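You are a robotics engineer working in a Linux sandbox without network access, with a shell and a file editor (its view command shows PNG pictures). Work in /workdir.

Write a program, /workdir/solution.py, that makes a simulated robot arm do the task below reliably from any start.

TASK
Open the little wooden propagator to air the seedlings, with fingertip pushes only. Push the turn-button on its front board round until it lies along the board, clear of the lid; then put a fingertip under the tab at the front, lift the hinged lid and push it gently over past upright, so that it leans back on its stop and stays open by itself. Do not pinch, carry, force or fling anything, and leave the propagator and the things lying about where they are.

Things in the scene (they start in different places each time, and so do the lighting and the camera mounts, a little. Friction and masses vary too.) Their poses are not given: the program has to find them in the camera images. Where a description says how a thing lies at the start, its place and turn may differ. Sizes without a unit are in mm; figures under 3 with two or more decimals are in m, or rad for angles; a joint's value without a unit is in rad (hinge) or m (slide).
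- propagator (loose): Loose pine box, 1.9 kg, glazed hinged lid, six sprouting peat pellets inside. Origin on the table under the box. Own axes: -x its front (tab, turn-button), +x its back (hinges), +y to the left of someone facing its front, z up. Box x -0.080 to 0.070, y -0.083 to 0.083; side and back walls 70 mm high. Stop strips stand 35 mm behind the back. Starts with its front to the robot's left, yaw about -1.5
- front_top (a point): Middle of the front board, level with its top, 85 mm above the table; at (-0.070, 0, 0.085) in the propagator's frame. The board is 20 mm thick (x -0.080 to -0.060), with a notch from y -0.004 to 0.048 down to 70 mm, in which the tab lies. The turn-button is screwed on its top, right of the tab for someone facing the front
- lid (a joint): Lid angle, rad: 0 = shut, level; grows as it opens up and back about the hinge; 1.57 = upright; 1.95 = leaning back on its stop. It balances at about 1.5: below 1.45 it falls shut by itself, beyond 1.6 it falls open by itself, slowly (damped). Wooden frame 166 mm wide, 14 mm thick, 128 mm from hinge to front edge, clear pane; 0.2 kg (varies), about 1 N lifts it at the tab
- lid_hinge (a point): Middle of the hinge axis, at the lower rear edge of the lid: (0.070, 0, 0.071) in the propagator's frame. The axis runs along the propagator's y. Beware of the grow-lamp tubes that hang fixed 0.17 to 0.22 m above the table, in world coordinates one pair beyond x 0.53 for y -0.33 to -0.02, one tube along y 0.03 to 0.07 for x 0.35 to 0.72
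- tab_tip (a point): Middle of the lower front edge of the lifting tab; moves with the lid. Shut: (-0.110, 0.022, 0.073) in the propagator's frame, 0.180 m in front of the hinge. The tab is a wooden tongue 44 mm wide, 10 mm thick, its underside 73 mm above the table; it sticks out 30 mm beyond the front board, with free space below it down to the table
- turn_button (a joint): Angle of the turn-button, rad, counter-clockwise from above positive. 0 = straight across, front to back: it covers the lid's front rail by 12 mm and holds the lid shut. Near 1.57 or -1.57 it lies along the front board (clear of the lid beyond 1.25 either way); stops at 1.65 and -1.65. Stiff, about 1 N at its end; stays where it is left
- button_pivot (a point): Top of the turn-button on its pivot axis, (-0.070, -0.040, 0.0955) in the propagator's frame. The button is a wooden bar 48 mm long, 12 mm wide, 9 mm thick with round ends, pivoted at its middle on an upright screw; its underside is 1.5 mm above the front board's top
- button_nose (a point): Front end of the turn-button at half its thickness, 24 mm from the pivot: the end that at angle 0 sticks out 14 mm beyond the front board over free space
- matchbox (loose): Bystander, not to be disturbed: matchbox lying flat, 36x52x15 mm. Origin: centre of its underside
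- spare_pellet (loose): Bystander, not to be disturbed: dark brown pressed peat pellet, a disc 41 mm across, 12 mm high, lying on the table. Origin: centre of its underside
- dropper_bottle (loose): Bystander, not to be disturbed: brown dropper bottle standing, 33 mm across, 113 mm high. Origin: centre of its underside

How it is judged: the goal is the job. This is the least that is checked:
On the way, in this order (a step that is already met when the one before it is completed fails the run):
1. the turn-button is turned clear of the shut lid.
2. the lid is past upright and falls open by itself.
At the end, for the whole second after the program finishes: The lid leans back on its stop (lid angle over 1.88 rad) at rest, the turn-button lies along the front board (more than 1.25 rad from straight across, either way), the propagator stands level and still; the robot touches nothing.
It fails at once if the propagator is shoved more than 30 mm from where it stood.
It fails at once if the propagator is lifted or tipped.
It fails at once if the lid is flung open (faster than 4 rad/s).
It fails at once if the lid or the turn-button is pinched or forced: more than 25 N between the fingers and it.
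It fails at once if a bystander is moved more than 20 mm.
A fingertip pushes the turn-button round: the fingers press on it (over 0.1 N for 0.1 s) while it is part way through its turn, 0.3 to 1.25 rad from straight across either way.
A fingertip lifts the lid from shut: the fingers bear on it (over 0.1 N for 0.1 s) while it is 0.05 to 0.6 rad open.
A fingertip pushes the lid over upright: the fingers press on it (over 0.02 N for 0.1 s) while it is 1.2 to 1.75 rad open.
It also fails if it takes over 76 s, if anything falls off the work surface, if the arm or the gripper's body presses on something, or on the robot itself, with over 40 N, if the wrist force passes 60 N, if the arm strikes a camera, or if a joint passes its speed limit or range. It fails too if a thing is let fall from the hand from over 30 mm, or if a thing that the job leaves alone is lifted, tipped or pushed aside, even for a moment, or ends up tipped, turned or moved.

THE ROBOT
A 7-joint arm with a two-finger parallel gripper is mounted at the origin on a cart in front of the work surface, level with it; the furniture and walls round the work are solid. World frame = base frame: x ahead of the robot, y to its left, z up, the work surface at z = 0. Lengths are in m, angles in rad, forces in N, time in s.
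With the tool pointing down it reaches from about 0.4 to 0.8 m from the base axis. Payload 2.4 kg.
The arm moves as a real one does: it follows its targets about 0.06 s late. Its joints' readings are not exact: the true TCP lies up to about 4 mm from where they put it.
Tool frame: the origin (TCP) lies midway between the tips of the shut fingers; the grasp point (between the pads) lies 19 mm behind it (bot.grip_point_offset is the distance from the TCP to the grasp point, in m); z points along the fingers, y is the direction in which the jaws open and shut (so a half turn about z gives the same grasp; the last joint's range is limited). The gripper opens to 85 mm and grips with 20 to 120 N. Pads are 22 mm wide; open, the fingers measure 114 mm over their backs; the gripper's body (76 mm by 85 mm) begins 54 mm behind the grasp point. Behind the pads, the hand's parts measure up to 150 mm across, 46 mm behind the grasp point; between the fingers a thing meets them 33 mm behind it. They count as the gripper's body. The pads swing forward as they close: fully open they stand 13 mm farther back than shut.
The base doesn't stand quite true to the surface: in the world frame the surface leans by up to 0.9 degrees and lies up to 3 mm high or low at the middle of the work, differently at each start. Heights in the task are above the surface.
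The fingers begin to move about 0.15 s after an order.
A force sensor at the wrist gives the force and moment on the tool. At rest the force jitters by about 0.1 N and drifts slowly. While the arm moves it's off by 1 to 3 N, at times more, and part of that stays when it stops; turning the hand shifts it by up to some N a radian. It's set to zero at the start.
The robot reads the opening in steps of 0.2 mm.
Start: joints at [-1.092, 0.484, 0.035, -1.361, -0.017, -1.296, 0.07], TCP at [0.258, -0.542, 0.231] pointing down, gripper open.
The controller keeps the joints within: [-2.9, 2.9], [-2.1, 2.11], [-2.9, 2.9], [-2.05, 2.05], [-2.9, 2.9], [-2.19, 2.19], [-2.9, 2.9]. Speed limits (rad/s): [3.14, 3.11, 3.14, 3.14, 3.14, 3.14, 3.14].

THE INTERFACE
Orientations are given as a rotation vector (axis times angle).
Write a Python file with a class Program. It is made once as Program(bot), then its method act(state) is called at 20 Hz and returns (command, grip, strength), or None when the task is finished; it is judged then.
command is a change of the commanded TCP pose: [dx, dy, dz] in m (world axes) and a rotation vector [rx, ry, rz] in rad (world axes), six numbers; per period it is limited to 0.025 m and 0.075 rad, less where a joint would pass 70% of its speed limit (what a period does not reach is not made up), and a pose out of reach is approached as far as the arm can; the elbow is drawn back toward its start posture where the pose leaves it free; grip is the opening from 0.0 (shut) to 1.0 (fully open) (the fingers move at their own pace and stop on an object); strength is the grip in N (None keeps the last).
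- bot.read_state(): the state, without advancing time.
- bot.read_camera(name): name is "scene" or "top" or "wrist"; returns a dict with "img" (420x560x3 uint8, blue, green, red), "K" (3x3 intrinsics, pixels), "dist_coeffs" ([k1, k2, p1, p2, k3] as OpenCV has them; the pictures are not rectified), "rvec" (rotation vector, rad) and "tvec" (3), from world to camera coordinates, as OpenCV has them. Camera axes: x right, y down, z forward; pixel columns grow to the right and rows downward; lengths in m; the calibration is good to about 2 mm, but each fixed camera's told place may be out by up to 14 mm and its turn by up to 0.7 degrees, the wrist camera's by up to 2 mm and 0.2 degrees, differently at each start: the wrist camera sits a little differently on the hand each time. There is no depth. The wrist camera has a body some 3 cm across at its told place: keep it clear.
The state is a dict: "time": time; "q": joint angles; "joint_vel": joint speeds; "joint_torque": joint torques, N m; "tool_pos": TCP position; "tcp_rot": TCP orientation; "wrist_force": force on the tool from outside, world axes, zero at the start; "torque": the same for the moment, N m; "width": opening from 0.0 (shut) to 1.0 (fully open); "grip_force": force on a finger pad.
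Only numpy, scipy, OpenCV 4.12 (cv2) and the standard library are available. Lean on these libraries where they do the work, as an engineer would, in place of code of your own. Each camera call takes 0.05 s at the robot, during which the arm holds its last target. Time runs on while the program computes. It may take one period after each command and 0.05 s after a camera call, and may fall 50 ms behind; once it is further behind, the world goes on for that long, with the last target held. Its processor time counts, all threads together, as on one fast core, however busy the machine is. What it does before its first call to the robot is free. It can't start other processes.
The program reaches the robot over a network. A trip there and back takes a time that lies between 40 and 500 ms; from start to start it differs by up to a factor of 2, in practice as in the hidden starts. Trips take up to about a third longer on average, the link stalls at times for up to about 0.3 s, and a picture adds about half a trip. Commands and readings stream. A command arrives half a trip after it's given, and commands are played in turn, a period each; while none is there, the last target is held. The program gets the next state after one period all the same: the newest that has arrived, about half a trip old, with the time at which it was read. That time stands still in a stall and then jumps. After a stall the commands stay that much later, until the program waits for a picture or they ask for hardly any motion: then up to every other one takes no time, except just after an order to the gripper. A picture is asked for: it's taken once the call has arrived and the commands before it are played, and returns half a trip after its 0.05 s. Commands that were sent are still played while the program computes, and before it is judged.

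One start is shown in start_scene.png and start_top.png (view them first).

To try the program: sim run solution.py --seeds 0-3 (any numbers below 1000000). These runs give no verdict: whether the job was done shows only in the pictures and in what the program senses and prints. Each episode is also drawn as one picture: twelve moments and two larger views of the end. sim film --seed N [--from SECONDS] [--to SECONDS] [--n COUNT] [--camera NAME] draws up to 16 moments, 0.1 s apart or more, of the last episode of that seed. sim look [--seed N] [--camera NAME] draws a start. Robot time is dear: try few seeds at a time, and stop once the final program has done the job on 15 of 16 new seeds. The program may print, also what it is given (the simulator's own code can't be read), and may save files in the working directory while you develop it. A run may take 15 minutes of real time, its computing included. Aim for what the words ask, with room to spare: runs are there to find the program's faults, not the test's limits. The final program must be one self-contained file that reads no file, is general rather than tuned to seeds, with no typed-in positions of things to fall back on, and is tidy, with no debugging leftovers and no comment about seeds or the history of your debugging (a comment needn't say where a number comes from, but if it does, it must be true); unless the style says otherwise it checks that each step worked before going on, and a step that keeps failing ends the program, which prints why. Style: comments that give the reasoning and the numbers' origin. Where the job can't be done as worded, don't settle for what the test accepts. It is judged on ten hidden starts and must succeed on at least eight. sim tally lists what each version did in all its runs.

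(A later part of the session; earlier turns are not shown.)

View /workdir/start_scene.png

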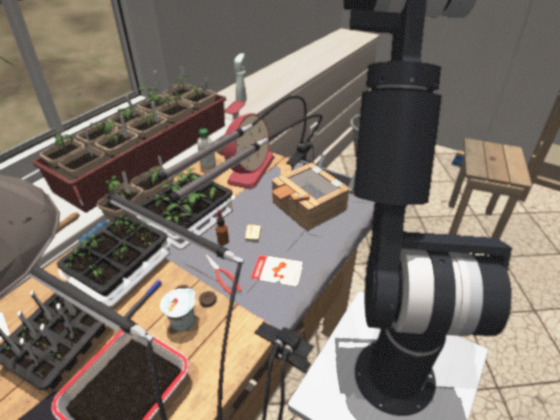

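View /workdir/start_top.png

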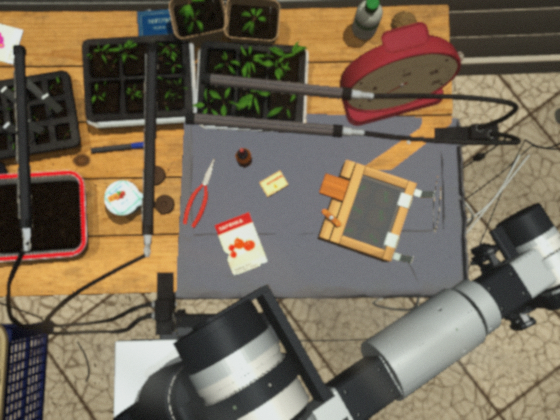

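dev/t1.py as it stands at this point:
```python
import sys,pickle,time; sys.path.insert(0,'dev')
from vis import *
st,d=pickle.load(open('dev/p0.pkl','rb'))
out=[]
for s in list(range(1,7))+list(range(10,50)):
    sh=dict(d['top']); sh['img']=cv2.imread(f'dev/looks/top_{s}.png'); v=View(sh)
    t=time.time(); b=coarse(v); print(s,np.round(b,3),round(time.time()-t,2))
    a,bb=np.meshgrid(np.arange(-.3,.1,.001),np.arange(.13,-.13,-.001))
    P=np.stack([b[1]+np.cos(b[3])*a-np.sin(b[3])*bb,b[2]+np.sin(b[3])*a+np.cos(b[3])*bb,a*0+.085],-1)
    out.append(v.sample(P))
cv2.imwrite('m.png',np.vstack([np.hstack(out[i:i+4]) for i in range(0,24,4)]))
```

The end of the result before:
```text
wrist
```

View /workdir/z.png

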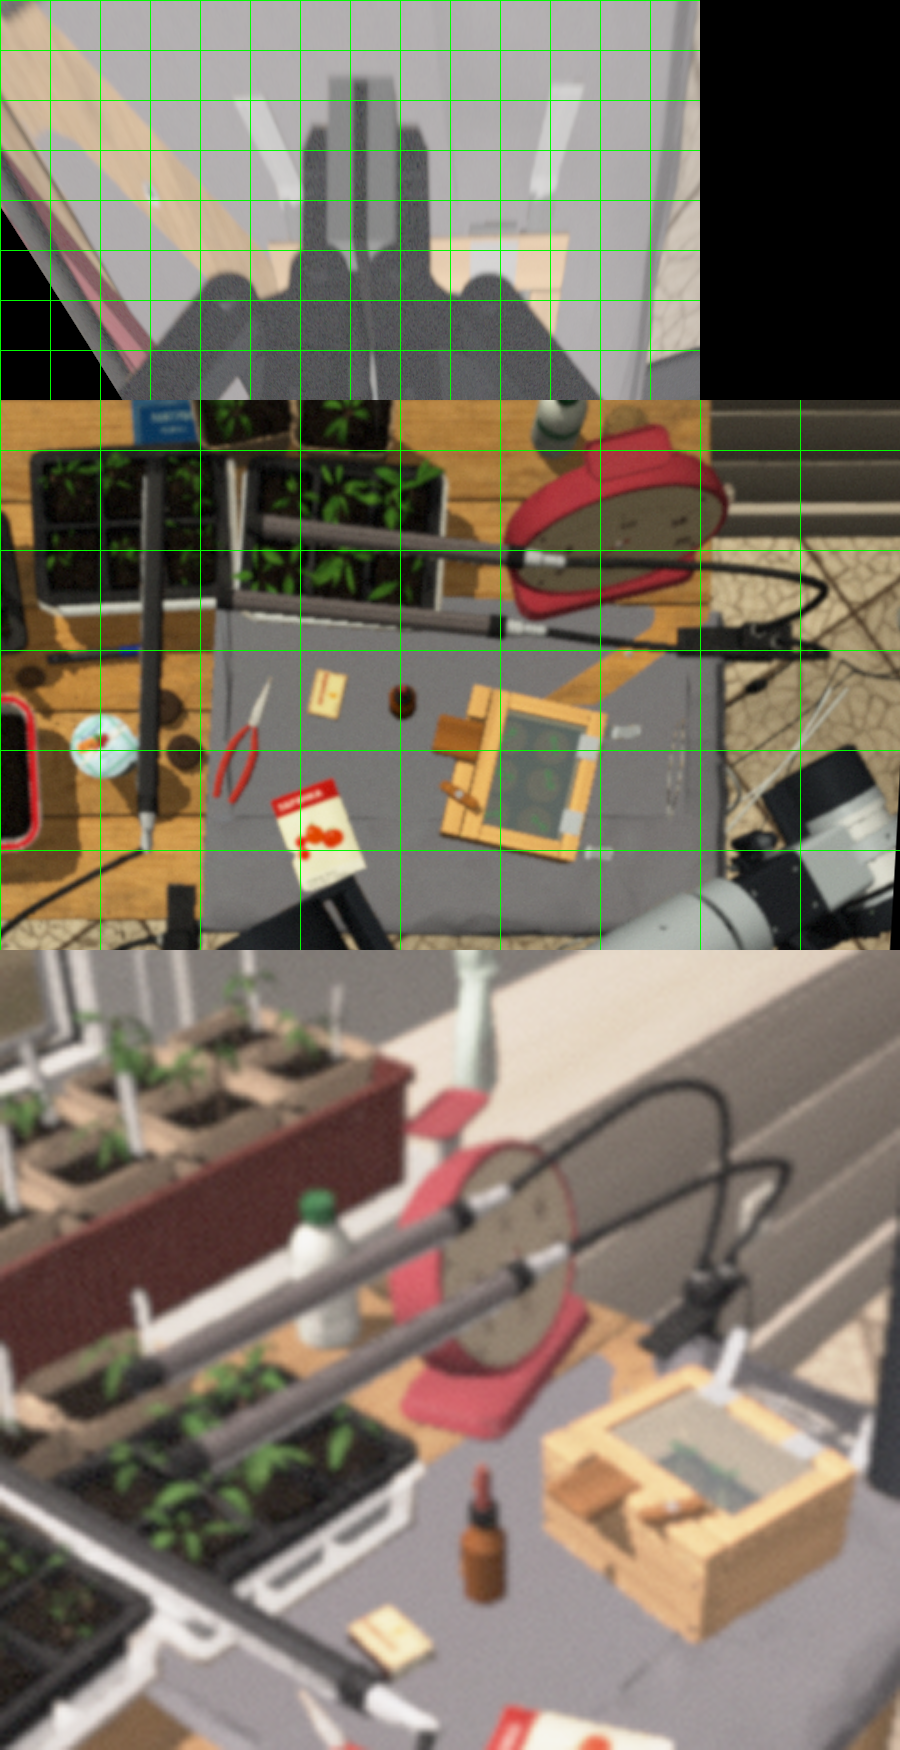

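```bash
cd /workdir; cat > dev/arm.py <<'E'
import numpy as np
from scipy.spatial.transform import Rotation as Rot
AX=np.array([[0,0,1],[0,1,0],[0,0,1],[0,-1,0],[0,0,1],[0,-1,0],[0,0,1]],float)
LINK=np.array([[0,0,.2676],[0,.0764,.4399],[0,-.0644,0],[0,0,.4066],[0,-.0462,0],[0,0,.3143],[0,0,0]])
QMAX=np.array([2.9,2.1,2.9,2.05,2.9,2.19,2.9])
Q0=np.array([-1.092, 0.484, 0.035, -1.361, -0.017, -1.296, 0.07])
def fk(q):
    R=np.tile(np.eye(3),(len(q),1,1));p=np.zeros((len(q),3));ax=[];at=[]
    for i in range(7):
        ax.append(R@AX[i]);at.append(p)
        R=R@Rot.from_rotvec(q[:,i,None]*AX[i]).as_matrix();p=p+R@LINK[i]
    ax=np.stack(ax,1);at=np.stack(at,1)
    J=np.concatenate([np.cross(ax,p[:,None]-at),ax],2).transpose(0,2,1)
    return p,R*[-1,-1,1],J
def ik(P,R,q0,w=np.ones(7),n=25):
    q=np.tile(q0,(len(P),1))
    for k in range(n):
        p,r,J=fk(q)
        e=np.c_[P-p,Rot.from_matrix(R@r.transpose(0,2,1)).as_rotvec()]
        pull=.3*w*(Q0-q)*(k<n-3)
        Jt=J.transpose(0,2,1)
        dq=pull+(Jt@np.linalg.solve(J@Jt+1e-4*np.eye(6),e[...,None]-J@pull[...,None]))[...,0]
        q=q+dq*np.minimum(1,.4/np.abs(dq).max(1,keepdims=True))
    return q
if __name__=='__main__':
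    import pickle
    np.set_printoptions(precision=3,suppress=True,linewidth=150)
    l,s=pickle.load(open('dev/p1.pkl','rb'))
    S=[x[2] for x in s if x[0]=='wrist']
    Q=np.array([x['q'] for x in S]);P=np.array([x['tool_pos'] for x in S]);R=Rot.from_rotvec([x['tcp_rot'] for x in S]).as_matrix()
    print(abs(fk(Q)[0]-P).max(),abs(fk(Q)[1]-R).max()); print(Q)
    for w in (np.ones(7),np.array([0,0,1,0,0,0,0]),np.array([0,1,1,1,1,1,0]),np.array([1,1,1,1,1,1,0])): print(ik(P,R,Q0,w,60)-Q)
E
python3 dev/arm.py; for s in 2 3 4 5 6 7; do f=$(sim look --seed $s --camera wrist | awk '{print $2}'); mv $f dev/looks/wrist_$s.png; done; cp pics/look_7.png dev/looks/wrist_1.png; python3 -c "
import cv2,numpy as np
I=[cv2.imread(f'dev/looks/wrist_{i}.png') for i in range(1,8)]
cv2.imwrite('m.png',cv2.resize(np.vstack([np.hstack([m[275:335,70:130] for m in I]),np.hstack([m[275:335,340:400] for m in I])]),None,fx=4,fy=4,interpolation=cv2.INTER_CUBIC))"
```

View /workdir/m.png

```text
9.509510105581986e-05 0.0005933689950914645
[[-0.581  0.27  -0.027 -1.618  0.005 -1.253  1.193]
 [-0.443  0.259 -0.027 -1.765  0.005 -1.117  1.329]
 [-0.018  0.342 -0.167 -1.959 -0.557 -0.953  1.978]
 [-0.078  0.433 -0.248 -1.753 -0.309 -1.118  2.448]
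 [-0.258  0.339 -0.251 -1.739 -0.605 -0.994  1.628]]
[[-0.057 -0.013  0.07  -0.014 -0.019  0.001  0.016]
 [-0.084 -0.019  0.1   -0.021 -0.027  0.001  0.024]
 [-0.139 -0.036  0.163 -0.033 -0.059 -0.025  0.048]
 [ 0.155  0.071 -0.213  0.044  0.12   0.02  -0.096]
 [-0.132 -0.038  0.163 -0.033 -0.063 -0.026  0.044]]
[[-0.05  -0.012  0.062 -0.013 -0.017  0.001  0.014]
 [-0.052 -0.012  0.062 -0.013 -0.017  0.001  0.015]
 [-0.173 -0.043  0.202 -0.041 -0.071 -0.03   0.059]
 [-0.223 -0.066  0.283 -0.06  -0.117 -0.031  0.098]
 [-0.235 -0.063  0.286 -0.057 -0.102 -0.044  0.073]]
[[ 0.019  0.005 -0.024  0.005  0.007 -0.    -0.007]
 [ 0.045  0.011 -0.055  0.011  0.017 -0.001 -0.015]
 [ 0.108  0.035 -0.13   0.027  0.059  0.021 -0.047]
 [-0.04  -0.014  0.052 -0.011 -0.025 -0.005  0.02 ]
 [ 0.031  0.011 -0.039  0.008  0.018  0.007 -0.013]]
[[-0.186 -0.039  0.226 -0.046 -0.055  0.002  0.051]
 [-0.235 -0.047  0.277 -0.057 -0.066  0.003  0.064]
 [-0.435 -0.087  0.506 -0.101 -0.143 -0.073  0.13 ]
 [-0.429 -0.104  0.535 -0.112 -0.192 -0.06   0.171]
 [-0.358 -0.086  0.432 -0.086 -0.14  -0.065  0.103]]
```

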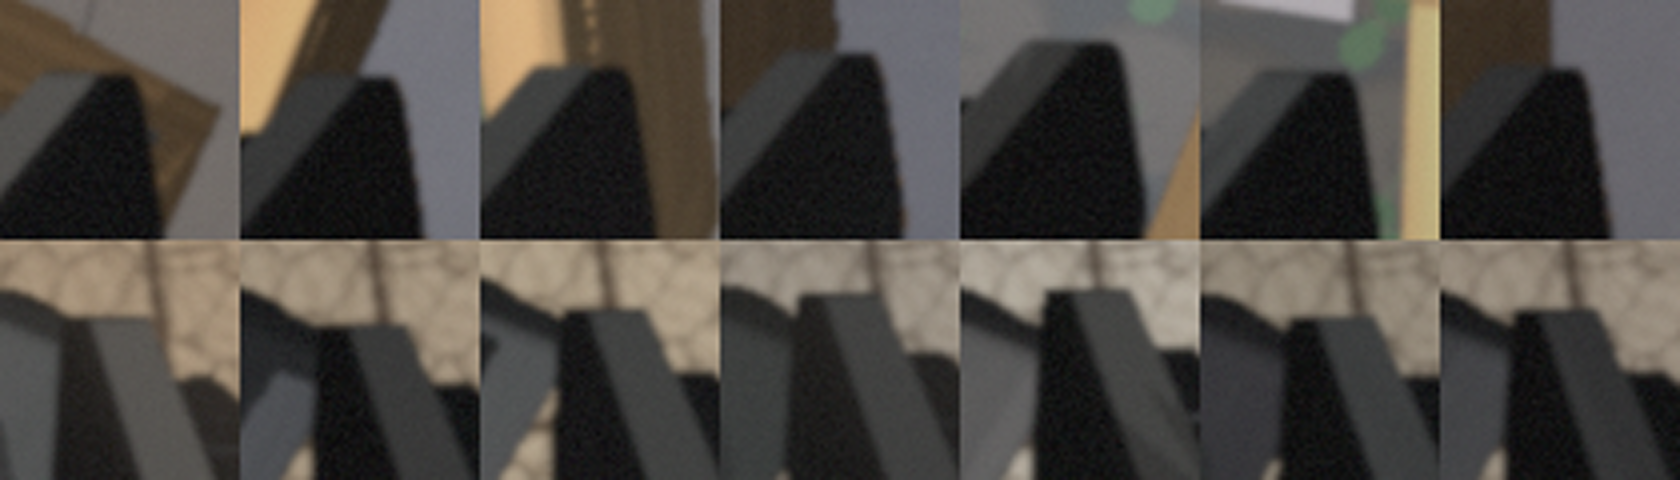

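```bash
cd /workdir; cat > solution.py <<'E'
"""Open the propagator with fingertip pushes: turn the button, lift the lid, tip it over.

The top camera finds the box and the bottle. The wrist camera then measures the box closely; it
rides on the hand, so the errors of the joint readings largely cancel between seeing and touching.
The link is too slow to steer by force, so the pushes follow the geometry slowly, the force sensor
only guards them, and the wrist camera checks each result.

"Box frame" is the propagator's frame of the task sheet. Lengths in m, angles in rad.
"""
import itertools

import cv2
import numpy as np
from scipy.optimize import least_squares
from scipy.spatial.transform import Rotation as Rot

PERIOD = 0.05
TIME_LIMIT = 76.0

# The propagator, from the task sheet (box frame).
TOP = 0.085                                   # top of the front board and of the shut lid
PIVOT = np.array([-0.070, -0.040, 0.0955])    # top of the turn-button, on its axis
BUTTON_HALF_WIDTH, BUTTON_ARM = 0.006, 0.018  # the arm runs to the centre of the round end
HINGE = np.array([0.070, 0.0, 0.071])
TAB_EDGE, TAB_WIDTH, TAB_UNDER, TAB_TOP = -0.110, 0.044, 0.073, 0.083

# The shut fingertip (tool frame): pad width from the sheet, thickness from wrist pictures.
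TIP_X, TIP_Y = 0.011, 0.0065

# The arm: joint axes and link offsets, fitted to logged joint angles and TCP poses.
JOINT_AXES = np.array([[0, 0, 1], [0, 1, 0], [0, 0, 1], [0, -1, 0], [0, 0, 1], [0, -1, 0], [0, 0, 1.]])
LINKS = np.array([[0, 0, .2676], [0, .0764, .4399], [0, -.0644, 0], [0, 0, .4066],
                  [0, -.0462, 0], [0, 0, .3143], [0, 0, 0]])
JOINT_LIMITS = np.array([2.9, 2.1, 2.9, 2.05, 2.9, 2.19, 2.9])

# The hand with shut fingers, and the wrist, as spheres (x, y, z, radius) in the tool frame. Sizes
# from the sheet and the wrist pictures; the linkage and the arm's wrist are estimates.
HAND = np.array(
    [(x, 0, -.008, .008) for x in (-.004, .004)]
    + [(0, 0, z, .016) for z in (-.022, -.036)]
    + [(x, y, -.054, .013) for x in (-.009, .009) for y in (-.024, 0, .024)]
    + [(x, y, -.072, .014) for x in (-.009, .009) for y in (-.038, .038)]
    + [(0, y, -.092, .016) for y in (-.052, .052)]
    + [(0, 0, z, .045) for z in (-.112, -.14, -.17, -.20, -.23, -.26)]
    + [(0, 0, -.314, .080)]
    + [(.080, y, -.143, .028) for y in (-.02, .02)])
# The lamp tubes of the sheet (low corner, high corner). The pictures show the pair's flexible
# neck running on toward -y, a little nearer to the robot.
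LAMPS = np.array([[(.53, -.33, .17), (.70, -.02, .22)],
                  [(.52, -.65, .15), (.70, -.33, .26)],
                  [(.35, .03, .17), (.72, .07, .22)]])
# The bottle as cylinders (radius, top): body and height from the sheet, the rest from pictures.
BOTTLE = ((.0165, .066), (.011, .084), (.008, .113))


class Failure(Exception):
    """A step that cannot be completed; the message says why."""


class Pose:
    """A rigid frame: origin p and rotation R."""

    def __init__(self, p, R):
        self.p, self.R = np.array(p, float), R

    def __mul__(self, other):
        return Pose(self.apply(other.p), self.R * other.R)

    def apply(self, points):
        return np.asarray(points) @ self.R.as_matrix().T + self.p

    def local(self, points):
        return (np.asarray(points) - self.p) @ self.R.as_matrix()

    def shifted(self, offset):
        return Pose(self.p + offset, self.R)


def about(axis, angle):
    return Rot.from_euler(axis, angle)


def lid_frame(angle):
    """Carries points of the shut lid (box frame) to where they are at this lid angle."""
    R = about("y", angle)
    return Pose(HINGE - R.apply(HINGE), R)


def hand_turn(tilt, side=0.0, roll=0.0):
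    """Tool orientation in the box frame. The wrist leans by `tilt` out over the front, swung by
    `side` toward +y; with no roll the wrist camera is on the upper side, toward the box."""
    return about("z", -side) * about("y", -tilt) * about("x", np.pi) * about("z", roll)


def grid(xs, ys, z):
    x, y = np.meshgrid(xs, ys, indexing="ij")
    return np.stack([x, y, np.full_like(x, z)], -1)


def within(points, x0, x1, y0, y1):
    x, y = points[..., 0], points[..., 1]
    return (x > x0) & (x < x1) & (y > y0) & (y < y1)


# ---------------------------------------------------------------------------------------- vision

class View:
    """One picture with its calibration. Colour ratios are used since they hold up in shadow."""

    def __init__(self, shot):
        self.shot = shot
        self.bgr = shot["img"].astype(np.float32)
        blue, green, red = cv2.split(cv2.GaussianBlur(self.bgr, (0, 0), 0.7))
        self.warmth = (red - blue) / (red + green + blue + 20)    # wood against the grey mat
        self.redness = (red - green) / (red + green + 10)         # tab and button against pine

    def project(self, points):
        s = self.shot
        uv, _ = cv2.projectPoints(points.reshape(-1, 1, 3), *(
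            np.asarray(s[k], float) for k in ("rvec", "tvec", "K", "dist_coeffs")))
        return uv.reshape(points.shape[:-1] + (2,))

    def sample(self, image, points):
        """Values of `image` at a 2-D array of world points."""
        return cv2.remap(image, self.project(points).astype(np.float32), None, cv2.INTER_LINEAR)


def find_box(view):
    """Rough pose of the box in the top picture, by matching the shape of its wooden top."""
    cell, half = 0.003, 45
    plane = grid(np.arange(0.10, 0.80, cell), np.arange(-0.70, 0.15, cell), TOP)
    warmth = view.sample(view.warmth, plane)
    patch = grid(*[np.arange(-half, half + 1) * cell] * 2, 0.0)
    best = (0.0, None)
    for yaw in np.arange(-2.5, -0.5, 0.03):       # the sheet: yaw about -1.5
        p = patch @ about("z", yaw).as_matrix()
        tab = within(p, TAB_EDGE, -.06, 0, TAB_WIDTH)
        wood = within(p, -.08, .07, -.083, .083) & ~within(p, -.038, .054, -.067, .067) | tab
        near = within(p, -.095, .085, -.098, .098) | within(p, -.122, -.06, -.015, .059)
        model = wood + 0.4 * tab
        model = (model - model[near].mean()) * near
        match = cv2.matchTemplate(warmth, (model / np.sum(model ** 2)).astype(np.float32), cv2.TM_CCORR)
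        i, j = np.unravel_index(match.argmax(), match.shape)
        if match[i, j] > best[0]:
            best = (match[i, j], Pose(plane[i + half, j + half] * [1, 1, 0], about("z", yaw)))
    return best[1] if best[0] > 0.09 else None    # the box scores 0.15 or more


def find_bottles(view, box):
    """Places (box frame) of dark red-brown round blobs near the box: any may be the bottle."""
    cell = 0.002
    plane = grid(np.arange(-.36, .10, cell), np.arange(-.26, .26, cell), 0.04)
    bgr = view.sample(view.bgr, box.apply(plane))
    mat = np.median(bgr[within(plane, -.2, -.09, -.08, .08)], axis=0)
    blue, green, red = cv2.split(bgr / mat)
    dark = ((blue < 0.5) & (green < 0.62) & (red > 1.15 * blue)).astype(np.float32)
    dark[within(plane, -.086, .08, -.09, .09) | within(plane, -.114, -.08, -.004, .048)] = 0
    radius = np.linalg.norm(grid(*[np.arange(-14, 15) * cell] * 2, 0.0), axis=-1)
    disc, ring = radius < .015, (radius > .023) & (radius < .028)
    score = cv2.filter2D(dark, -1, disc / disc.sum() - ring / ring.sum())
    score = cv2.GaussianBlur(score, (0, 0), 1.5)
    peaks = (score > 0.5) & (score == cv2.dilate(score, np.ones((15, 15), np.uint8)))
    return plane[peaks] * [1, 1, 0]


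def edge_points(segments, step=0.004):
    """Points along (start, end, outward normal) segments, and their normals."""
    points, normals = [], []
    for a, b, normal in segments:
        line = np.linspace(a, b, int(np.linalg.norm(np.subtract(b, a)) / step) + 2)
        points += list(line)
        normals += [normal] * len(line)
    return np.array(points), np.array(normals, float)


# Upper edges of the shut box that stand against the mat from above; the stretches by the hinges
# and the button are left out.
OUTLINE = edge_points(
    [((-.077, y, TOP), (.067, y, TOP), (0, np.sign(y), 0)) for y in (-.083, .083)]
    + [((.070, a, TOP), (.070, b, TOP), (1, 0, 0)) for a, b in ((-.08, -.062), (-.022, .022), (.062, .08))]
    + [((-.080, a, TOP), (-.080, b, TOP), (-1, 0, 0)) for a, b in ((-.08, -.062), (-.018, -.008), (.052, .08))]
    + [((TAB_EDGE, .004, TAB_TOP), (TAB_EDGE, .040, TAB_TOP), (-1, 0, 0))])


def outline_offsets(view, box, reach):
    """Where the wood ends along each outline normal: (offsets, which of them were seen)."""
    points, normals = OUTLINE
    steps = np.linspace(-reach, reach, 41)
    line = box.apply(points[:, None] + steps[:, None] * normals[:, None])
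    # Red minus blue is linear in the pixel values, so blur does not shift its steepest fall.
    profile = view.sample(cv2.GaussianBlur(view.bgr[..., 2] - view.bgr[..., 0], (0, 0), 0.8), line)
    fall = np.maximum(-np.gradient(profile, axis=1), 0)
    peak = fall.argmax(1)
    weight = np.maximum(fall - 0.5 * fall.max(1, keepdims=True), 0)
    weight *= np.abs(steps - steps[peak, None]) < 0.003
    offsets = (weight * steps).sum(1) / (weight.sum(1) + 1e-9)
    height, width = view.warmth.shape
    uv = view.project(line[:, [0, -1]])
    in_picture = within(uv, 1, width - 2, 1, height - 2).all(1)
    return offsets, in_picture & (peak > 1) & (peak < 39) & (profile[:, 0] - profile[:, -1] > 12)


def fit_box(view, box, reaches, free_height=True):
    """Refine the box's pose on its outline; None if too little of the outline fits."""
    points, normals = OUTLINE
    along = np.cross(normals, [0, 0, 1])
    R = Rot.from_rotvec(view.shot["rvec"])
    eye = -R.inv().apply(view.shot["tvec"])
    # The lean is held softly near level (the sheet: under 0.9 degrees).
    stiffness = np.array([0, 0, 0 if free_height else 1e3, .05, .05, 0])
    if not free_height:
        stiffness[3:5] = 10
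    for reach in reaches:
        offsets, seen = outline_offsets(view, box, reach)
        if seen.sum() < 40:
            return None
        # Each edge point must lie in the plane through the eye and the edge as it was seen.
        planes = np.cross(box.apply(points + offsets[:, None] * normals) - eye, box.R.apply(along))[seen]
        planes /= np.linalg.norm(planes, axis=1, keepdims=True)

        def pose(v):
            return Pose(v[:3], Rot.from_rotvec([v[3], v[4], 0]) * about("z", v[5]))

        def misfit(v):
            return np.r_[((pose(v).apply(points[seen]) - eye) * planes).sum(1), stiffness * v]

        start = np.r_[box.p, 0, 0, box.R.as_euler("xyz")[2]]
        fit = least_squares(misfit, start, loss="soft_l1", f_scale=3e-4, x_scale=[1, 1, 1, 10, 10, 10])
        box = pose(fit.x)
    box.fit = (seen.sum(), np.mean(np.abs(fit.fun[:-6]) < 0.001), np.median(np.abs(fit.fun[:-6])))
    return box if np.sum(np.abs(fit.fun[:-6]) < 0.001) > 0.5 * len(points) else None


def button_angle(view, box):
    """Angle at which a bar through the pivot is reddest against its flanks; None if unclear."""
    angles = np.arange(-np.pi / 2, np.pi / 2, 0.01)
    lengths = np.r_[-.019:-.0079:.001, .008:.0191:.001]     # skips the screw head

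    def strip(across):
        bar = grid(lengths, across, 0.0).reshape(-1, 3)
        points = PIVOT + np.einsum("aij,pj->api", about("z", angles[:, None]).as_matrix(), bar)
        return view.sample(view.redness, box.apply(points)).mean(1)

    contrast = strip([-.0048, -.0035, .0035, .0048]) - strip([-.0085, -.0072, .0072, .0085])
    button_angle.c = contrast.max()
    return angles[contrast.argmax()] if contrast.max() > 0.02 else None


def lid_angle(view, box):
    """Lid angle at which the tab's end is reddest against what lies just beyond it."""
    angles = np.arange(0, 2.1, 0.01)
    return None


# -------------------------------------------------------------------------------------- planning

def joint_margin(poses, rest):
    """How far each world pose keeps the joints from their limits, with the elbow drawn toward
    the posture `rest` as the controller draws it. Negative when out of reach."""
    goal_p = np.array([pose.p for pose in poses])
    goal_R = Rot.concatenate([pose.R for pose in poses]) * about("z", np.pi)   # flange = tool turned
    q = np.tile(rest, (len(poses), 1))
    for _ in range(20):
        R, p, axes, origins = Rot.identity(len(q)), np.zeros((len(q), 3)), [], []
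        for i in range(7):
            axes.append(R.apply(JOINT_AXES[i]))
            origins.append(p)
            R = R * Rot.from_rotvec(q[:, i, None] * JOINT_AXES[i])
            p = p + R.apply(LINKS[i])
        axes, origins = np.stack(axes, 1), np.stack(origins, 1)
        Jt = np.concatenate([np.cross(axes, p[:, None] - origins), axes], 2)
        J = Jt.transpose(0, 2, 1)
        error = np.c_[goal_p - p, (goal_R * R.inv()).as_rotvec()][..., None]
        pull = (0.3 * (rest - q) * [0, 1, 1, 1, 1, 1, 0])[..., None]
        dq = (pull + Jt @ np.linalg.solve(J @ Jt + 1e-4 * np.eye(6), error - J @ pull))[..., 0]
        q += dq / np.maximum(1, np.abs(dq).max(1, keepdims=True) / 0.5)
    return (JOINT_LIMITS - np.abs(q)).min(1)


def block_distance(points, low, high):
    outside = np.maximum(np.subtract(low, points), np.subtract(points, high))
    return np.linalg.norm(np.maximum(outside, 0), axis=-1) + np.minimum(outside.max(-1), 0)


def clearance(poses, box, bottles):
    """Least gap between the hand, at these box-frame poses, and the lamps and the bottle."""
    centres = np.array([pose.apply(HAND[:, :3]) for pose in poses])
    gaps = [block_distance(box.apply(centres), low, high) for low, high in LAMPS]
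    for place in bottles:
        out = np.linalg.norm(centres[..., :2] - place[:2], axis=-1)
        for radius, top in BOTTLE:
            gaps.append(np.hypot(np.maximum(out - radius, 0), np.maximum(centres[..., 2] - top, 0)))
    return (np.min(gaps, axis=0) - HAND[:, 3]).min()


BUTTON_LEANS = (0.15, 0.25, 0.35, 0.45)


def button_pose(angle, way, lean, back=0.0):
    """Hand pose (box frame) that holds the button at `angle`, pushing it the `way` (+1 or -1)
    round, or stands `back` from that. The hand leans over the box, which makes the pushing edge
    of the fingertip its lowest. That edge runs 4 mm above the board, near half the button's height.
    Its corner starts 13 mm out along the bar and ends at 21 mm, so that at last the flat of the
    fingertip pushes the bar's round end and sideways errors do not alter the final angle."""
    a = way * angle
    nose = np.array([-np.cos(a), -way * np.sin(a), 0])
    flank = np.array([-np.sin(a), way * np.cos(a), 0])
    corner = PIVOT + np.interp(a, [0.4, 1.5], [.013, .021]) * nose + (BUTTON_HALF_WIDTH + back) * flank
    corner[2] = TOP + 0.004
    R = hand_turn(-lean)
    # Leaning, the finger meets the bar's upper edge first, 6.5 mm above its own lowest edge.
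    overhang = np.array([0.0065 * np.tan(lean), 0, 0])
    return Pose(corner - overhang - R.apply([TIP_X, way * TIP_Y, 0]), R)


# Points along the long edges of the shut pads, which are 37 mm long.
PAD_EDGES = np.array([(x, y, -s) for x in (-TIP_X, TIP_X) for y in (-TIP_Y, 0, TIP_Y)
                      for s in np.arange(0, .0371, .0005)])


def tab_pose(angle, R, spot):
    """Hand pose (box frame) with the TCP under `spot` (x, y on the shut tab), just touching the
    tab at this lid angle."""
    lid = lid_frame(angle)
    pads = (lid.R.inv() * R).apply(PAD_EDGES) + [*spot, 0]
    height = pads[within(pads, TAB_EDGE, 0, 0, TAB_WIDTH), 2].max()
    return Pose(lid.apply([*spot, TAB_UNDER - height]), R)


PUSH_OVER = 1.72    # well past the 1.6 beyond which the lid falls open, well short of the stop


def lift_path(tilt, side, roll, depth, angles):
    """Hand poses (box frame): two to slide the fingertip in below the tab, then one per angle.

    The finger slopes, so that its tip reaches `depth` in under the tab's front edge, corner or
    side edge, and the tab rests on its upper flank. As the lid rises the tab slides down that
    flank to the tip, the way in which friction helps and cannot wedge.
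    """
    R = hand_turn(tilt, side, roll)
    upper = about("z", -side).apply([1, 0, 0])
    tip = R.apply(PAD_EDGES[PAD_EDGES[:, 2] == 0])
    lead = tip[tip @ upper > (tip @ upper).max() - 0.002].mean(0)
    aside = np.interp(abs(side), [0.3, 0.9], [0, TAB_WIDTH / 2 - depth]) * np.sign(side)
    spot = np.array([TAB_EDGE + depth, TAB_WIDTH / 2 + aside]) - lead[:2]
    # Lowered to leave 6 mm sideways between the flank and the tab on the way in.
    below = tab_pose(0, R, spot).shifted([0, 0, -0.006 / np.tan(tilt)])
    outside = below.shifted(R.apply([0, 0, -1]) * (0.105 - below.p[2]) / np.cos(tilt))
    return [outside, below] + [tab_pose(a, R, spot) for a in angles]


def plan_lift(box, bottles, rest):
    """The way of holding the hand for the lift with the most room to the limits."""
    ranked = []
    for tilt, side, roll in itertools.product((.5, .6, .7, .8), np.arange(-.6, 1.51, .3), (0,)):
        option = (tilt, side, roll, 0.012)
        path = lift_path(*option, [0, .15, .3, .5, .8, 1.2, PUSH_OVER])
        ranked.append((option, clearance(path, box, bottles), [box * path[i] for i in (0, 1, 4)]))
    margins = joint_margin([p for r in ranked for p in r[2]], rest).reshape(len(ranked), -1).min(1)
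    scores = [min(gap / 0.025, margin / 0.12, 1) - 0.1 * abs(o[1]) - 0.5 * abs(o[0] - 0.7)
              for (o, gap, _), margin in zip(ranked, margins)]
    best = int(np.argmax(scores))
    return ranked[best][0], ranked[best][1], margins[best]
E
cat > dev/t3.py <<'E'
import sys,pickle,time; sys.path.insert(0,'.')
from solution import *
np.set_printoptions(precision=4,suppress=True,linewidth=150)
l,s=pickle.load(open('dev/p1.pkl','rb'))
top=View(s[0][1]); b=find_box(top); pr=lambda b: print(b.p,b.R.as_euler('xyz'),getattr(b,'fit',0))
pr(b); b=fit_box(top,b,(.008,.005),False); pr(b); print(find_bottles(top,b))
w=View(s[2][1]); t=time.time(); b2=fit_box(w,b,(.02,.012,.006,.003,.003)); pr(b2); print(time.time()-t, button_angle(w,b2),button_angle.c)
for k in (3,4): w=View(s[k][1]); print(button_angle(w,b2),button_angle.c)
st,d=pickle.load(open('dev/p0.pkl','rb')); rest=st['q']
for k in list(range(1,7))+list(range(10,50)):
    sh=dict(d['top']); sh['img']=cv2.imread(f'dev/looks/top_{k}.png'); v=View(sh)
    t=time.time(); b0=find_box(v); b=fit_box(v,b0,(.008,.005),False)
    if b is None: print(k,'nofit'); b=b0
    B=find_bottles(v,b); t1=time.time()
    o,g,m=plan_lift(b,B,rest)
    bm=joint_margin([b*button_pose(a,w,le) for le in BUTTON_LEANS for a,w in((0,1),(1,1))],rest).reshape(4,-1).min(1)
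    print(k,b.p[:2].round(3),b.R.as_euler('xyz')[2].round(2),B[:,:2].round(3).tolist(),np.round(o[:2],2),round(g,3),round(m,2),bm.round(2),round(t1-t,2),round(time.time()-t1,2))
E
python3 dev/t3.py
```

```text
[ 0.388 -0.34   0.   ] [ 0.    0.   -1.81] 0
[ 0.3889 -0.3409  0.    ] [ 0.     -0.     -1.7943] (np.int64(131), np.float64(0.916030534351145), np.float64(0.0003593349549773639))
[[-0.334  0.158  0.   ]
 [-0.256  0.258  0.   ]
 [-0.246  0.164  0.   ]
 [-0.188  0.258  0.   ]
 [-0.176  0.176  0.   ]
 [-0.152  0.054  0.   ]
 [-0.122  0.222  0.   ]
 [ 0.     0.206  0.   ]]
[ 0.4068 -0.3381 -0.0059] [ 0.002  -0.0081 -1.7785] (np.int64(128), np.float64(0.9921875), np.float64(9.13252007791604e-05))
0.10517644882202148 -0.3507963267948955 0.091275685
-0.3807963267948955 0.08213184
-0.3707963267948955 0.078795336
1 [ 0.403 -0.282] -1.64 [[-0.36, 0.05], [-0.348, -0.012], [-0.27, 0.202], [-0.18, 0.192], [-0.126, 0.086], [0.036, 0.196], [0.072, 0.198]] [0.6 0. ] 0.005 0.02 [0.06 0.09 0.13 0.17] 0.34 0.16
2 [ 0.42  -0.369] -1.63 [[-0.334, 0.17], [-0.28, 0.076], [-0.244, 0.242], [-0.178, 0.16], [-0.176, 0.238], [-0.124, 0.184], [-0.124, 0.242], [-0.058, 0.234], [-0.01, 0.162]] [0.7 0. ] 0.008 0.06 [0.22 0.27 0.32 0.37] 0.28 0.17
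3 nofit
3 [ 0.397 -0.367] -1.21 [[-0.216, 0.2], [-0.082, 0.236], [0.048, 0.18], [0.058, 0.258], [0.074, 0.168]] [0.5 0.9] 0.016 0.15 [0.17 0.25 0.32 0.39] 0.32 0.16
4 [ 0.385 -0.318] -1.29 [[-0.36, 0.106], [-0.208, 0.168], [-0.152, 0.23], [0.056, 0.164], [0.066, 0.234]] [0.5 0.9] 0.017 0.14 [0.06 0.13 0.19 0.25] 0.33 0.16
5 nofit
5 [ 0.349 -0.376] -1.6 [[-0.276, 0.15], [-0.046, 0.218]] [0.5 0.6] 0.018 0.16 [0.1  0.15 0.21 0.26] 0.29 0.18
6 nofit
6 [ 0.352 -0.355] -1.36 [[-0.192, 0.212], [-0.09, 0.258], [0.098, 0.258]] [0.5 0.9] 0.027 0.12 [0.07 0.13 0.19 0.26] 0.3 0.17
10 nofit
10 [ 0.364 -0.295] -1.9 [[-0.36, -0.066], [-0.334, 0.138], [-0.306, -0.226], [-0.268, 0.234], [-0.252, 0.152], [-0.238, 0.044], [-0.202, 0.252], [-0.182, 0.172], [-0.058, 0.212], [0.038, 0.258]] [0.5 0. ] 0.019 0.1 [0.01 0.04 0.06 0.09] 0.26 0.16
11 [ 0.356 -0.337] -1.82 [[-0.332, 0.154], [-0.252, 0.244], [-0.186, 0.258], [-0.172, 0.172], [-0.152, 0.052], [-0.13, 0.258], [-0.066, 0.258], [0.006, 0.202]] [0.7 0. ] -0.013 0.04 [0.05 0.09 0.13 0.16] 0.26 0.15
12 nofit
12 [ 0.346 -0.337] -1.57 [[-0.288, 0.258], [-0.232, 0.154], [0.002, 0.22]] [0.5 0.6] 0.024 0.1 [0.02 0.08 0.13 0.18] 0.25 0.14
13 [ 0.427 -0.407] -1.54 [[-0.276, 0.188], [-0.17, 0.258], [-0.094, 0.14], [-0.066, 0.24], [-0.046, 0.258], [-0.008, 0.17], [0.086, 0.194]] [0.5 0. ] 0.018 0.08 [0.3  0.36 0.42 0.48] 0.25 0.15
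14 [ 0.397 -0.363] -1.19 [[-0.296, 0.05], [-0.29, 0.004], [-0.202, 0.16], [-0.15, 0.258], [-0.086, 0.222], [0.036, 0.168], [0.056, 0.236]] [0.5 0.9] 0.016 0.13 [0.17 0.24 0.31 0.38] 0.25 0.15
15 [ 0.427 -0.404] -1.99 [[-0.36, 0.028], [-0.36, 0.068], [-0.33, 0.124], [-0.278, -0.042], [-0.264, 0.174], [-0.26, 0.148], [-0.152, 0.182], [-0.138, 0.072], [0.03, 0.214], [0.076, 0.146]] [ 0.7 -0.6] -0.007 0.01 [0.32 0.35 0.37 0.4 ] 0.25 0.16
16 nofit
16 [ 0.421 -0.34 ] -1.33 [[-0.36, 0.092], [-0.288, 0.258], [-0.226, 0.258], [-0.2, 0.112], [0.046, 0.15], [0.052, 0.226]] [0.5 0.6] 0.007 0.14 [0.17 0.23 0.3  0.36] 0.25 0.15
17 [ 0.433 -0.379] -1.2 [[-0.312, -0.082], [-0.238, 0.196], [-0.182, 0.258], [-0.022, 0.146], [0.026, 0.162], [0.04, 0.232], [0.048, 0.15], [0.064, 0.146], [0.098, 0.182]] [0.7 0.6] 0.002 0.1 [0.27 0.34 0.41 0.49] 0.24 0.15
18 nofit
18 [ 0.355 -0.376] -1.48 [[-0.266, 0.18], [-0.224, 0.258], [-0.142, 0.24], [-0.006, 0.218], [0.024, 0.212]] [0.5 0.6] 0.032 0.1 [0.11 0.17 0.23 0.29] 0.25 0.14
19 nofit
19 [ 0.421 -0.355] -1.99 [[-0.36, 0.03], [-0.318, 0.08], [-0.298, 0.132], [-0.244, -0.058], [-0.228, 0.156], [-0.124, 0.188], [0.054, 0.224]] [ 0.6 -0.6] -0.002 0.01 [0.23 0.25 0.27 0.29] 0.25 0.14
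20 nofit
20 [ 0.4   -0.325] -1.63 [[-0.308, 0.184], [-0.28, 0.258], [-0.24, 0.062], [-0.232, 0.174], [-0.218, 0.258], [-0.17, 0.206], [-0.146, 0.258], [-0.026, 0.254], [-0.016, 0.178]] [0.5 0. ] 0.029 0.03 [0.11 0.16 0.2  0.24] 0.25 0.14
21 nofit
21 [ 0.355 -0.373] -1.6 [[-0.3, 0.126], [-0.062, 0.258], [-0.05, 0.196], [0.082, 0.218]] [0.5 0.6] 0.015 0.18 [0.1  0.16 0.21 0.27] 0.24 0.13
22 nofit
22 [ 0.382 -0.361] -1.63 [[-0.318, 0.186], [-0.272, 0.258], [-0.262, 0.092], [-0.262, 0.214], [-0.242, 0.17], [-0.224, 0.258], [-0.148, 0.248], [-0.04, 0.236], [-0.024, 0.168], [-0.018, 0.258]] [0.5 0.3] 0.022 0.12 [0.13 0.18 0.23 0.28] 0.24 0.15
23 nofit
23 [ 0.382 -0.355] -2.08 [[-0.36, -0.196], [-0.36, 0.064], [-0.338, 0.154], [-0.314, 0.07], [-0.272, 0.174], [-0.244, 0.102], [-0.198, -0.01], [-0.166, 0.212], [-0.086, 0.17], [0.012, 0.258]] [ 0.5 -0.6] -0.003 0.02 [0.16 0.17 0.19 0.21] 0.25 0.15
24 [ 0.43 -0.38] -1.84 [[-0.36, 0.096], [-0.31, 0.138], [-0.282, 0.1], [-0.28, 0.188], [-0.23, 0.144], [-0.21, 0.196], [-0.148, -0.07], [-0.094, 0.212], [-0.062, 0.144], [0.06, 0.204], [0.098, 0.222]] [ 0.5 -0.6] -0.001 -0.0 [0.27 0.31 0.34 0.38] 0.2 0.11
25 nofit
25 [ 0.412 -0.352] -1.51 [[-0.3, 0.222], [-0.27, 0.09], [-0.12, 0.258], [-0.014, 0.236], [-0.012, 0.166], [0.024, 0.258], [0.032, 0.16]] [0.5 0.3] 0.013 0.11 [0.17 0.23 0.28 0.34] 0.21 0.11
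26 nofit
26 [ 0.439 -0.394] -1.57 [[-0.3, 0.064], [-0.278, 0.142], [-0.252, 0.224], [-0.178, 0.216], [-0.07, 0.204], [0.092, 0.156]] [0.7 0. ] 0.001 0.07 [0.3  0.36 0.41 0.47] 0.21 0.11
27 nofit
27 [ 0.388 -0.376] -1.63 [[-0.3, 0.122], [-0.076, 0.258], [-0.056, 0.188], [0.078, 0.22]] [0.5 0.3] 0.016 0.15 [0.17 0.22 0.27 0.32] 0.2 0.09
28 [ 0.417 -0.342] -1.48 [[-0.36, 0.258], [-0.304, 0.216], [-0.272, 0.112], [-0.146, 0.184], [-0.132, 0.258], [-0.014, 0.238], [-0.008, 0.162], [0.018, 0.258]] [0.5 0.3] 0.013 0.1 [0.17 0.22 0.28 0.33] 0.22 0.17
29 nofit
29 [ 0.37  -0.304] -1.75 [[-0.352, -0.042], [-0.292, 0.166], [-0.218, 0.07], [-0.206, 0.164], [-0.136, 0.258], [-0.018, 0.258], [0.006, 0.19]] [0.5 0.3] 0.015 0.14 [0.03 0.06 0.1  0.13] 0.23 0.15
30 nofit
30 [ 0.412 -0.388] -1.78 [[-0.28, 0.216], [-0.278, 0.134], [-0.21, 0.222], [-0.15, -0.06], [-0.096, 0.228], [-0.072, 0.156], [0.07, 0.212], [0.098, 0.222]] [ 0.5 -0.3] -0.001 0.06 [0.25 0.29 0.33 0.37] 0.21 0.11
31 nofit
31 [ 0.433 -0.34 ] -1.33 [[-0.334, 0.258], [-0.304, 0.258], [-0.212, 0.12], [-0.066, 0.258], [0.038, 0.214], [0.064, 0.128]] [0.5 0.3] 0.018 0.04 [0.2  0.26 0.32 0.38] 0.21 0.1
32 nofit
32 [ 0.349 -0.355] -1.48 [[-0.234, 0.154], [-0.21, 0.258], [-0.14, 0.244], [-0.002, 0.218]] [0.6 0.6] 0.02 0.08 [0.06 0.12 0.18 0.23] 0.21 0.1
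33 nofit
33 [ 0.409 -0.34 ] -1.81 [[-0.36, -0.11], [-0.314, 0.098], [-0.238, 0.1], [-0.234, 0.186], [-0.226, -0.006], [-0.182, 0.142], [-0.166, 0.192], [-0.05, 0.208], [-0.018, 0.14], [-0.006, 0.258]] [ 0.5 -0.3] 0.012 0.05 [0.16 0.2  0.23 0.26] 0.21 0.11
34 [ 0.417 -0.258] -1.48 [[-0.36, -0.016], [-0.334, -0.196], [-0.334, 0.142], [-0.33, 0.086], [-0.326, -0.16], [-0.326, -0.132], [-0.31, 0.04], [-0.2, 0.218], [-0.156, 0.108], [-0.018, 0.258]] [0.5 0.3] 0.006 0.07 [0.05 0.09 0.14 0.18] 0.22 0.12
35 nofit
35 [ 0.361 -0.376] -1.57 [[-0.256, 0.128], [-0.256, 0.224], [-0.222, -0.26], [-0.076, 0.18], [-0.054, 0.258], [0.098, 0.23]] [0.5 0.6] 0.015 0.17 [0.12 0.18 0.23 0.29] 0.28 0.13
36 nofit
36 [ 0.424 -0.403] -1.45 [[-0.32, 0.206], [-0.26, 0.226], [-0.2, 0.02], [-0.196, 0.258], [-0.138, 0.244], [-0.074, 0.118], [-0.034, 0.216], [0.05, 0.134]] [0.5 0.3] -0.004 0.15 [0.29 0.35 0.42 0.48] 0.2 0.12
37 nofit
37 [ 0.379 -0.358] -1.78 [[-0.336, 0.148], [-0.288, 0.184], [-0.28, 0.06], [-0.262, 0.146], [-0.254, 0.232], [-0.186, 0.236], [-0.07, 0.24], [-0.046, 0.174], [0.084, 0.224]] [0.5 0. ] 0.023 0.09 [0.13 0.17 0.21 0.25] 0.21 0.13
38 [ 0.389 -0.353] -1.25 [[-0.36, 0.13], [-0.17, 0.166], [-0.158, 0.258], [0.004, 0.148], [0.064, 0.234]] [0.5 0.9] 0.02 0.15 [0.13 0.2  0.27 0.33] 0.2 0.11
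39 nofit
39 [ 0.364 -0.394] -1.45 [[-0.212, 0.082], [-0.208, 0.258], [-0.134, 0.248], [-0.014, 0.226]] [0.5 0.6] 0.011 0.12 [0.16 0.22 0.29 0.35] 0.21 0.11
40 [ 0.389 -0.354] -1.8 [[-0.36, -0.228], [-0.328, 0.142], [-0.252, 0.054], [-0.242, 0.23], [-0.17, 0.236], [-0.05, 0.258]] [0.5 0. ] 0.01 0.13 [0.14 0.18 0.22 0.25] 0.19 0.11
41 nofit
41 [ 0.316 -0.376] -1.24 [[-0.202, 0.236]] [0.6 1.2] 0.025 0.12 [0.05 0.12 0.19 0.26] 0.21 0.11
42 [ 0.328 -0.356] -1.56 [[-0.238, 0.258], [-0.236, 0.146]] [0.6 0.6] 0.021 0.08 [0.03 0.08 0.14 0.19] 0.21 0.1
43 nofit
43 [ 0.421 -0.352] -1.09 [[-0.36, 0.182], [-0.35, 0.232], [-0.176, 0.188], [-0.122, 0.258], [0.064, 0.15], [0.098, 0.224]] [0.5 0.6] 0.006 -0.0 [0.2  0.27 0.35 0.42] 0.2 0.11
44 [ 0.399 -0.357] -1.54 [[-0.296, 0.214], [-0.218, 0.194], [-0.172, 0.008], [-0.002, 0.258], [0.0, 0.176], [0.034, 0.174]] [0.7 0.3] -0.014 0.1 [0.16 0.21 0.27 0.32] 0.27 0.18
45 [ 0.366 -0.388] -1.75 [[-0.328, 0.07], [-0.304, 0.154], [-0.3, 0.24], [-0.232, 0.246], [-0.224, 0.164], [-0.17, 0.196], [-0.108, 0.258], [-0.082, 0.182], [-0.042, 0.19]] [0.5 0.3] 0.019 0.19 [0.16 0.2  0.25 0.29] 0.25 0.16
46 [ 0.41  -0.385] -1.29 [[-0.306, 0.042], [-0.242, 0.184], [-0.188, 0.258], [0.02, 0.18], [0.03, 0.258]] [0.5 0.6] 0.019 0.12 [0.23 0.3  0.37 0.44] 0.23 0.18
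47 [ 0.417 -0.407] -1.56 [[-0.36, 0.202], [-0.308, 0.106], [-0.278, 0.184], [-0.216, 0.214], [-0.186, 0.258], [-0.06, 0.258], [-0.052, 0.172], [0.098, 0.2]] [0.5 0. ] 0.026 0.06 [0.28 0.34 0.4  0.46] 0.27 0.12
48 nofit
48 [ 0.397 -0.328] -1.48 [[-0.36, -0.208], [-0.36, 0.022], [-0.208, 0.092], [-0.202, 0.234], [-0.084, 0.258], [0.022, 0.232], [0.028, 0.162], [0.072, 0.258], [0.074, 0.156]] [0.6 0.3] 0.013 0.04 [0.1  0.16 0.21 0.27] 0.21 0.11
49 nofit
49 [ 0.406 -0.379] -1.6 [[-0.318, 0.188], [-0.3, -0.064], [-0.282, 0.094], [-0.272, 0.258], [-0.262, -0.05], [-0.258, -0.1], [-0.244, 0.17], [-0.224, 0.258], [-0.202, 0.258], [-0.144, 0.246], [-0.064, 0.128], [-0.036, 0.228], [0.004, 0.258]] [0.5 0. ] 0.028 0.05 [0.21 0.26 0.32 0.37] 0.21 0.12
```

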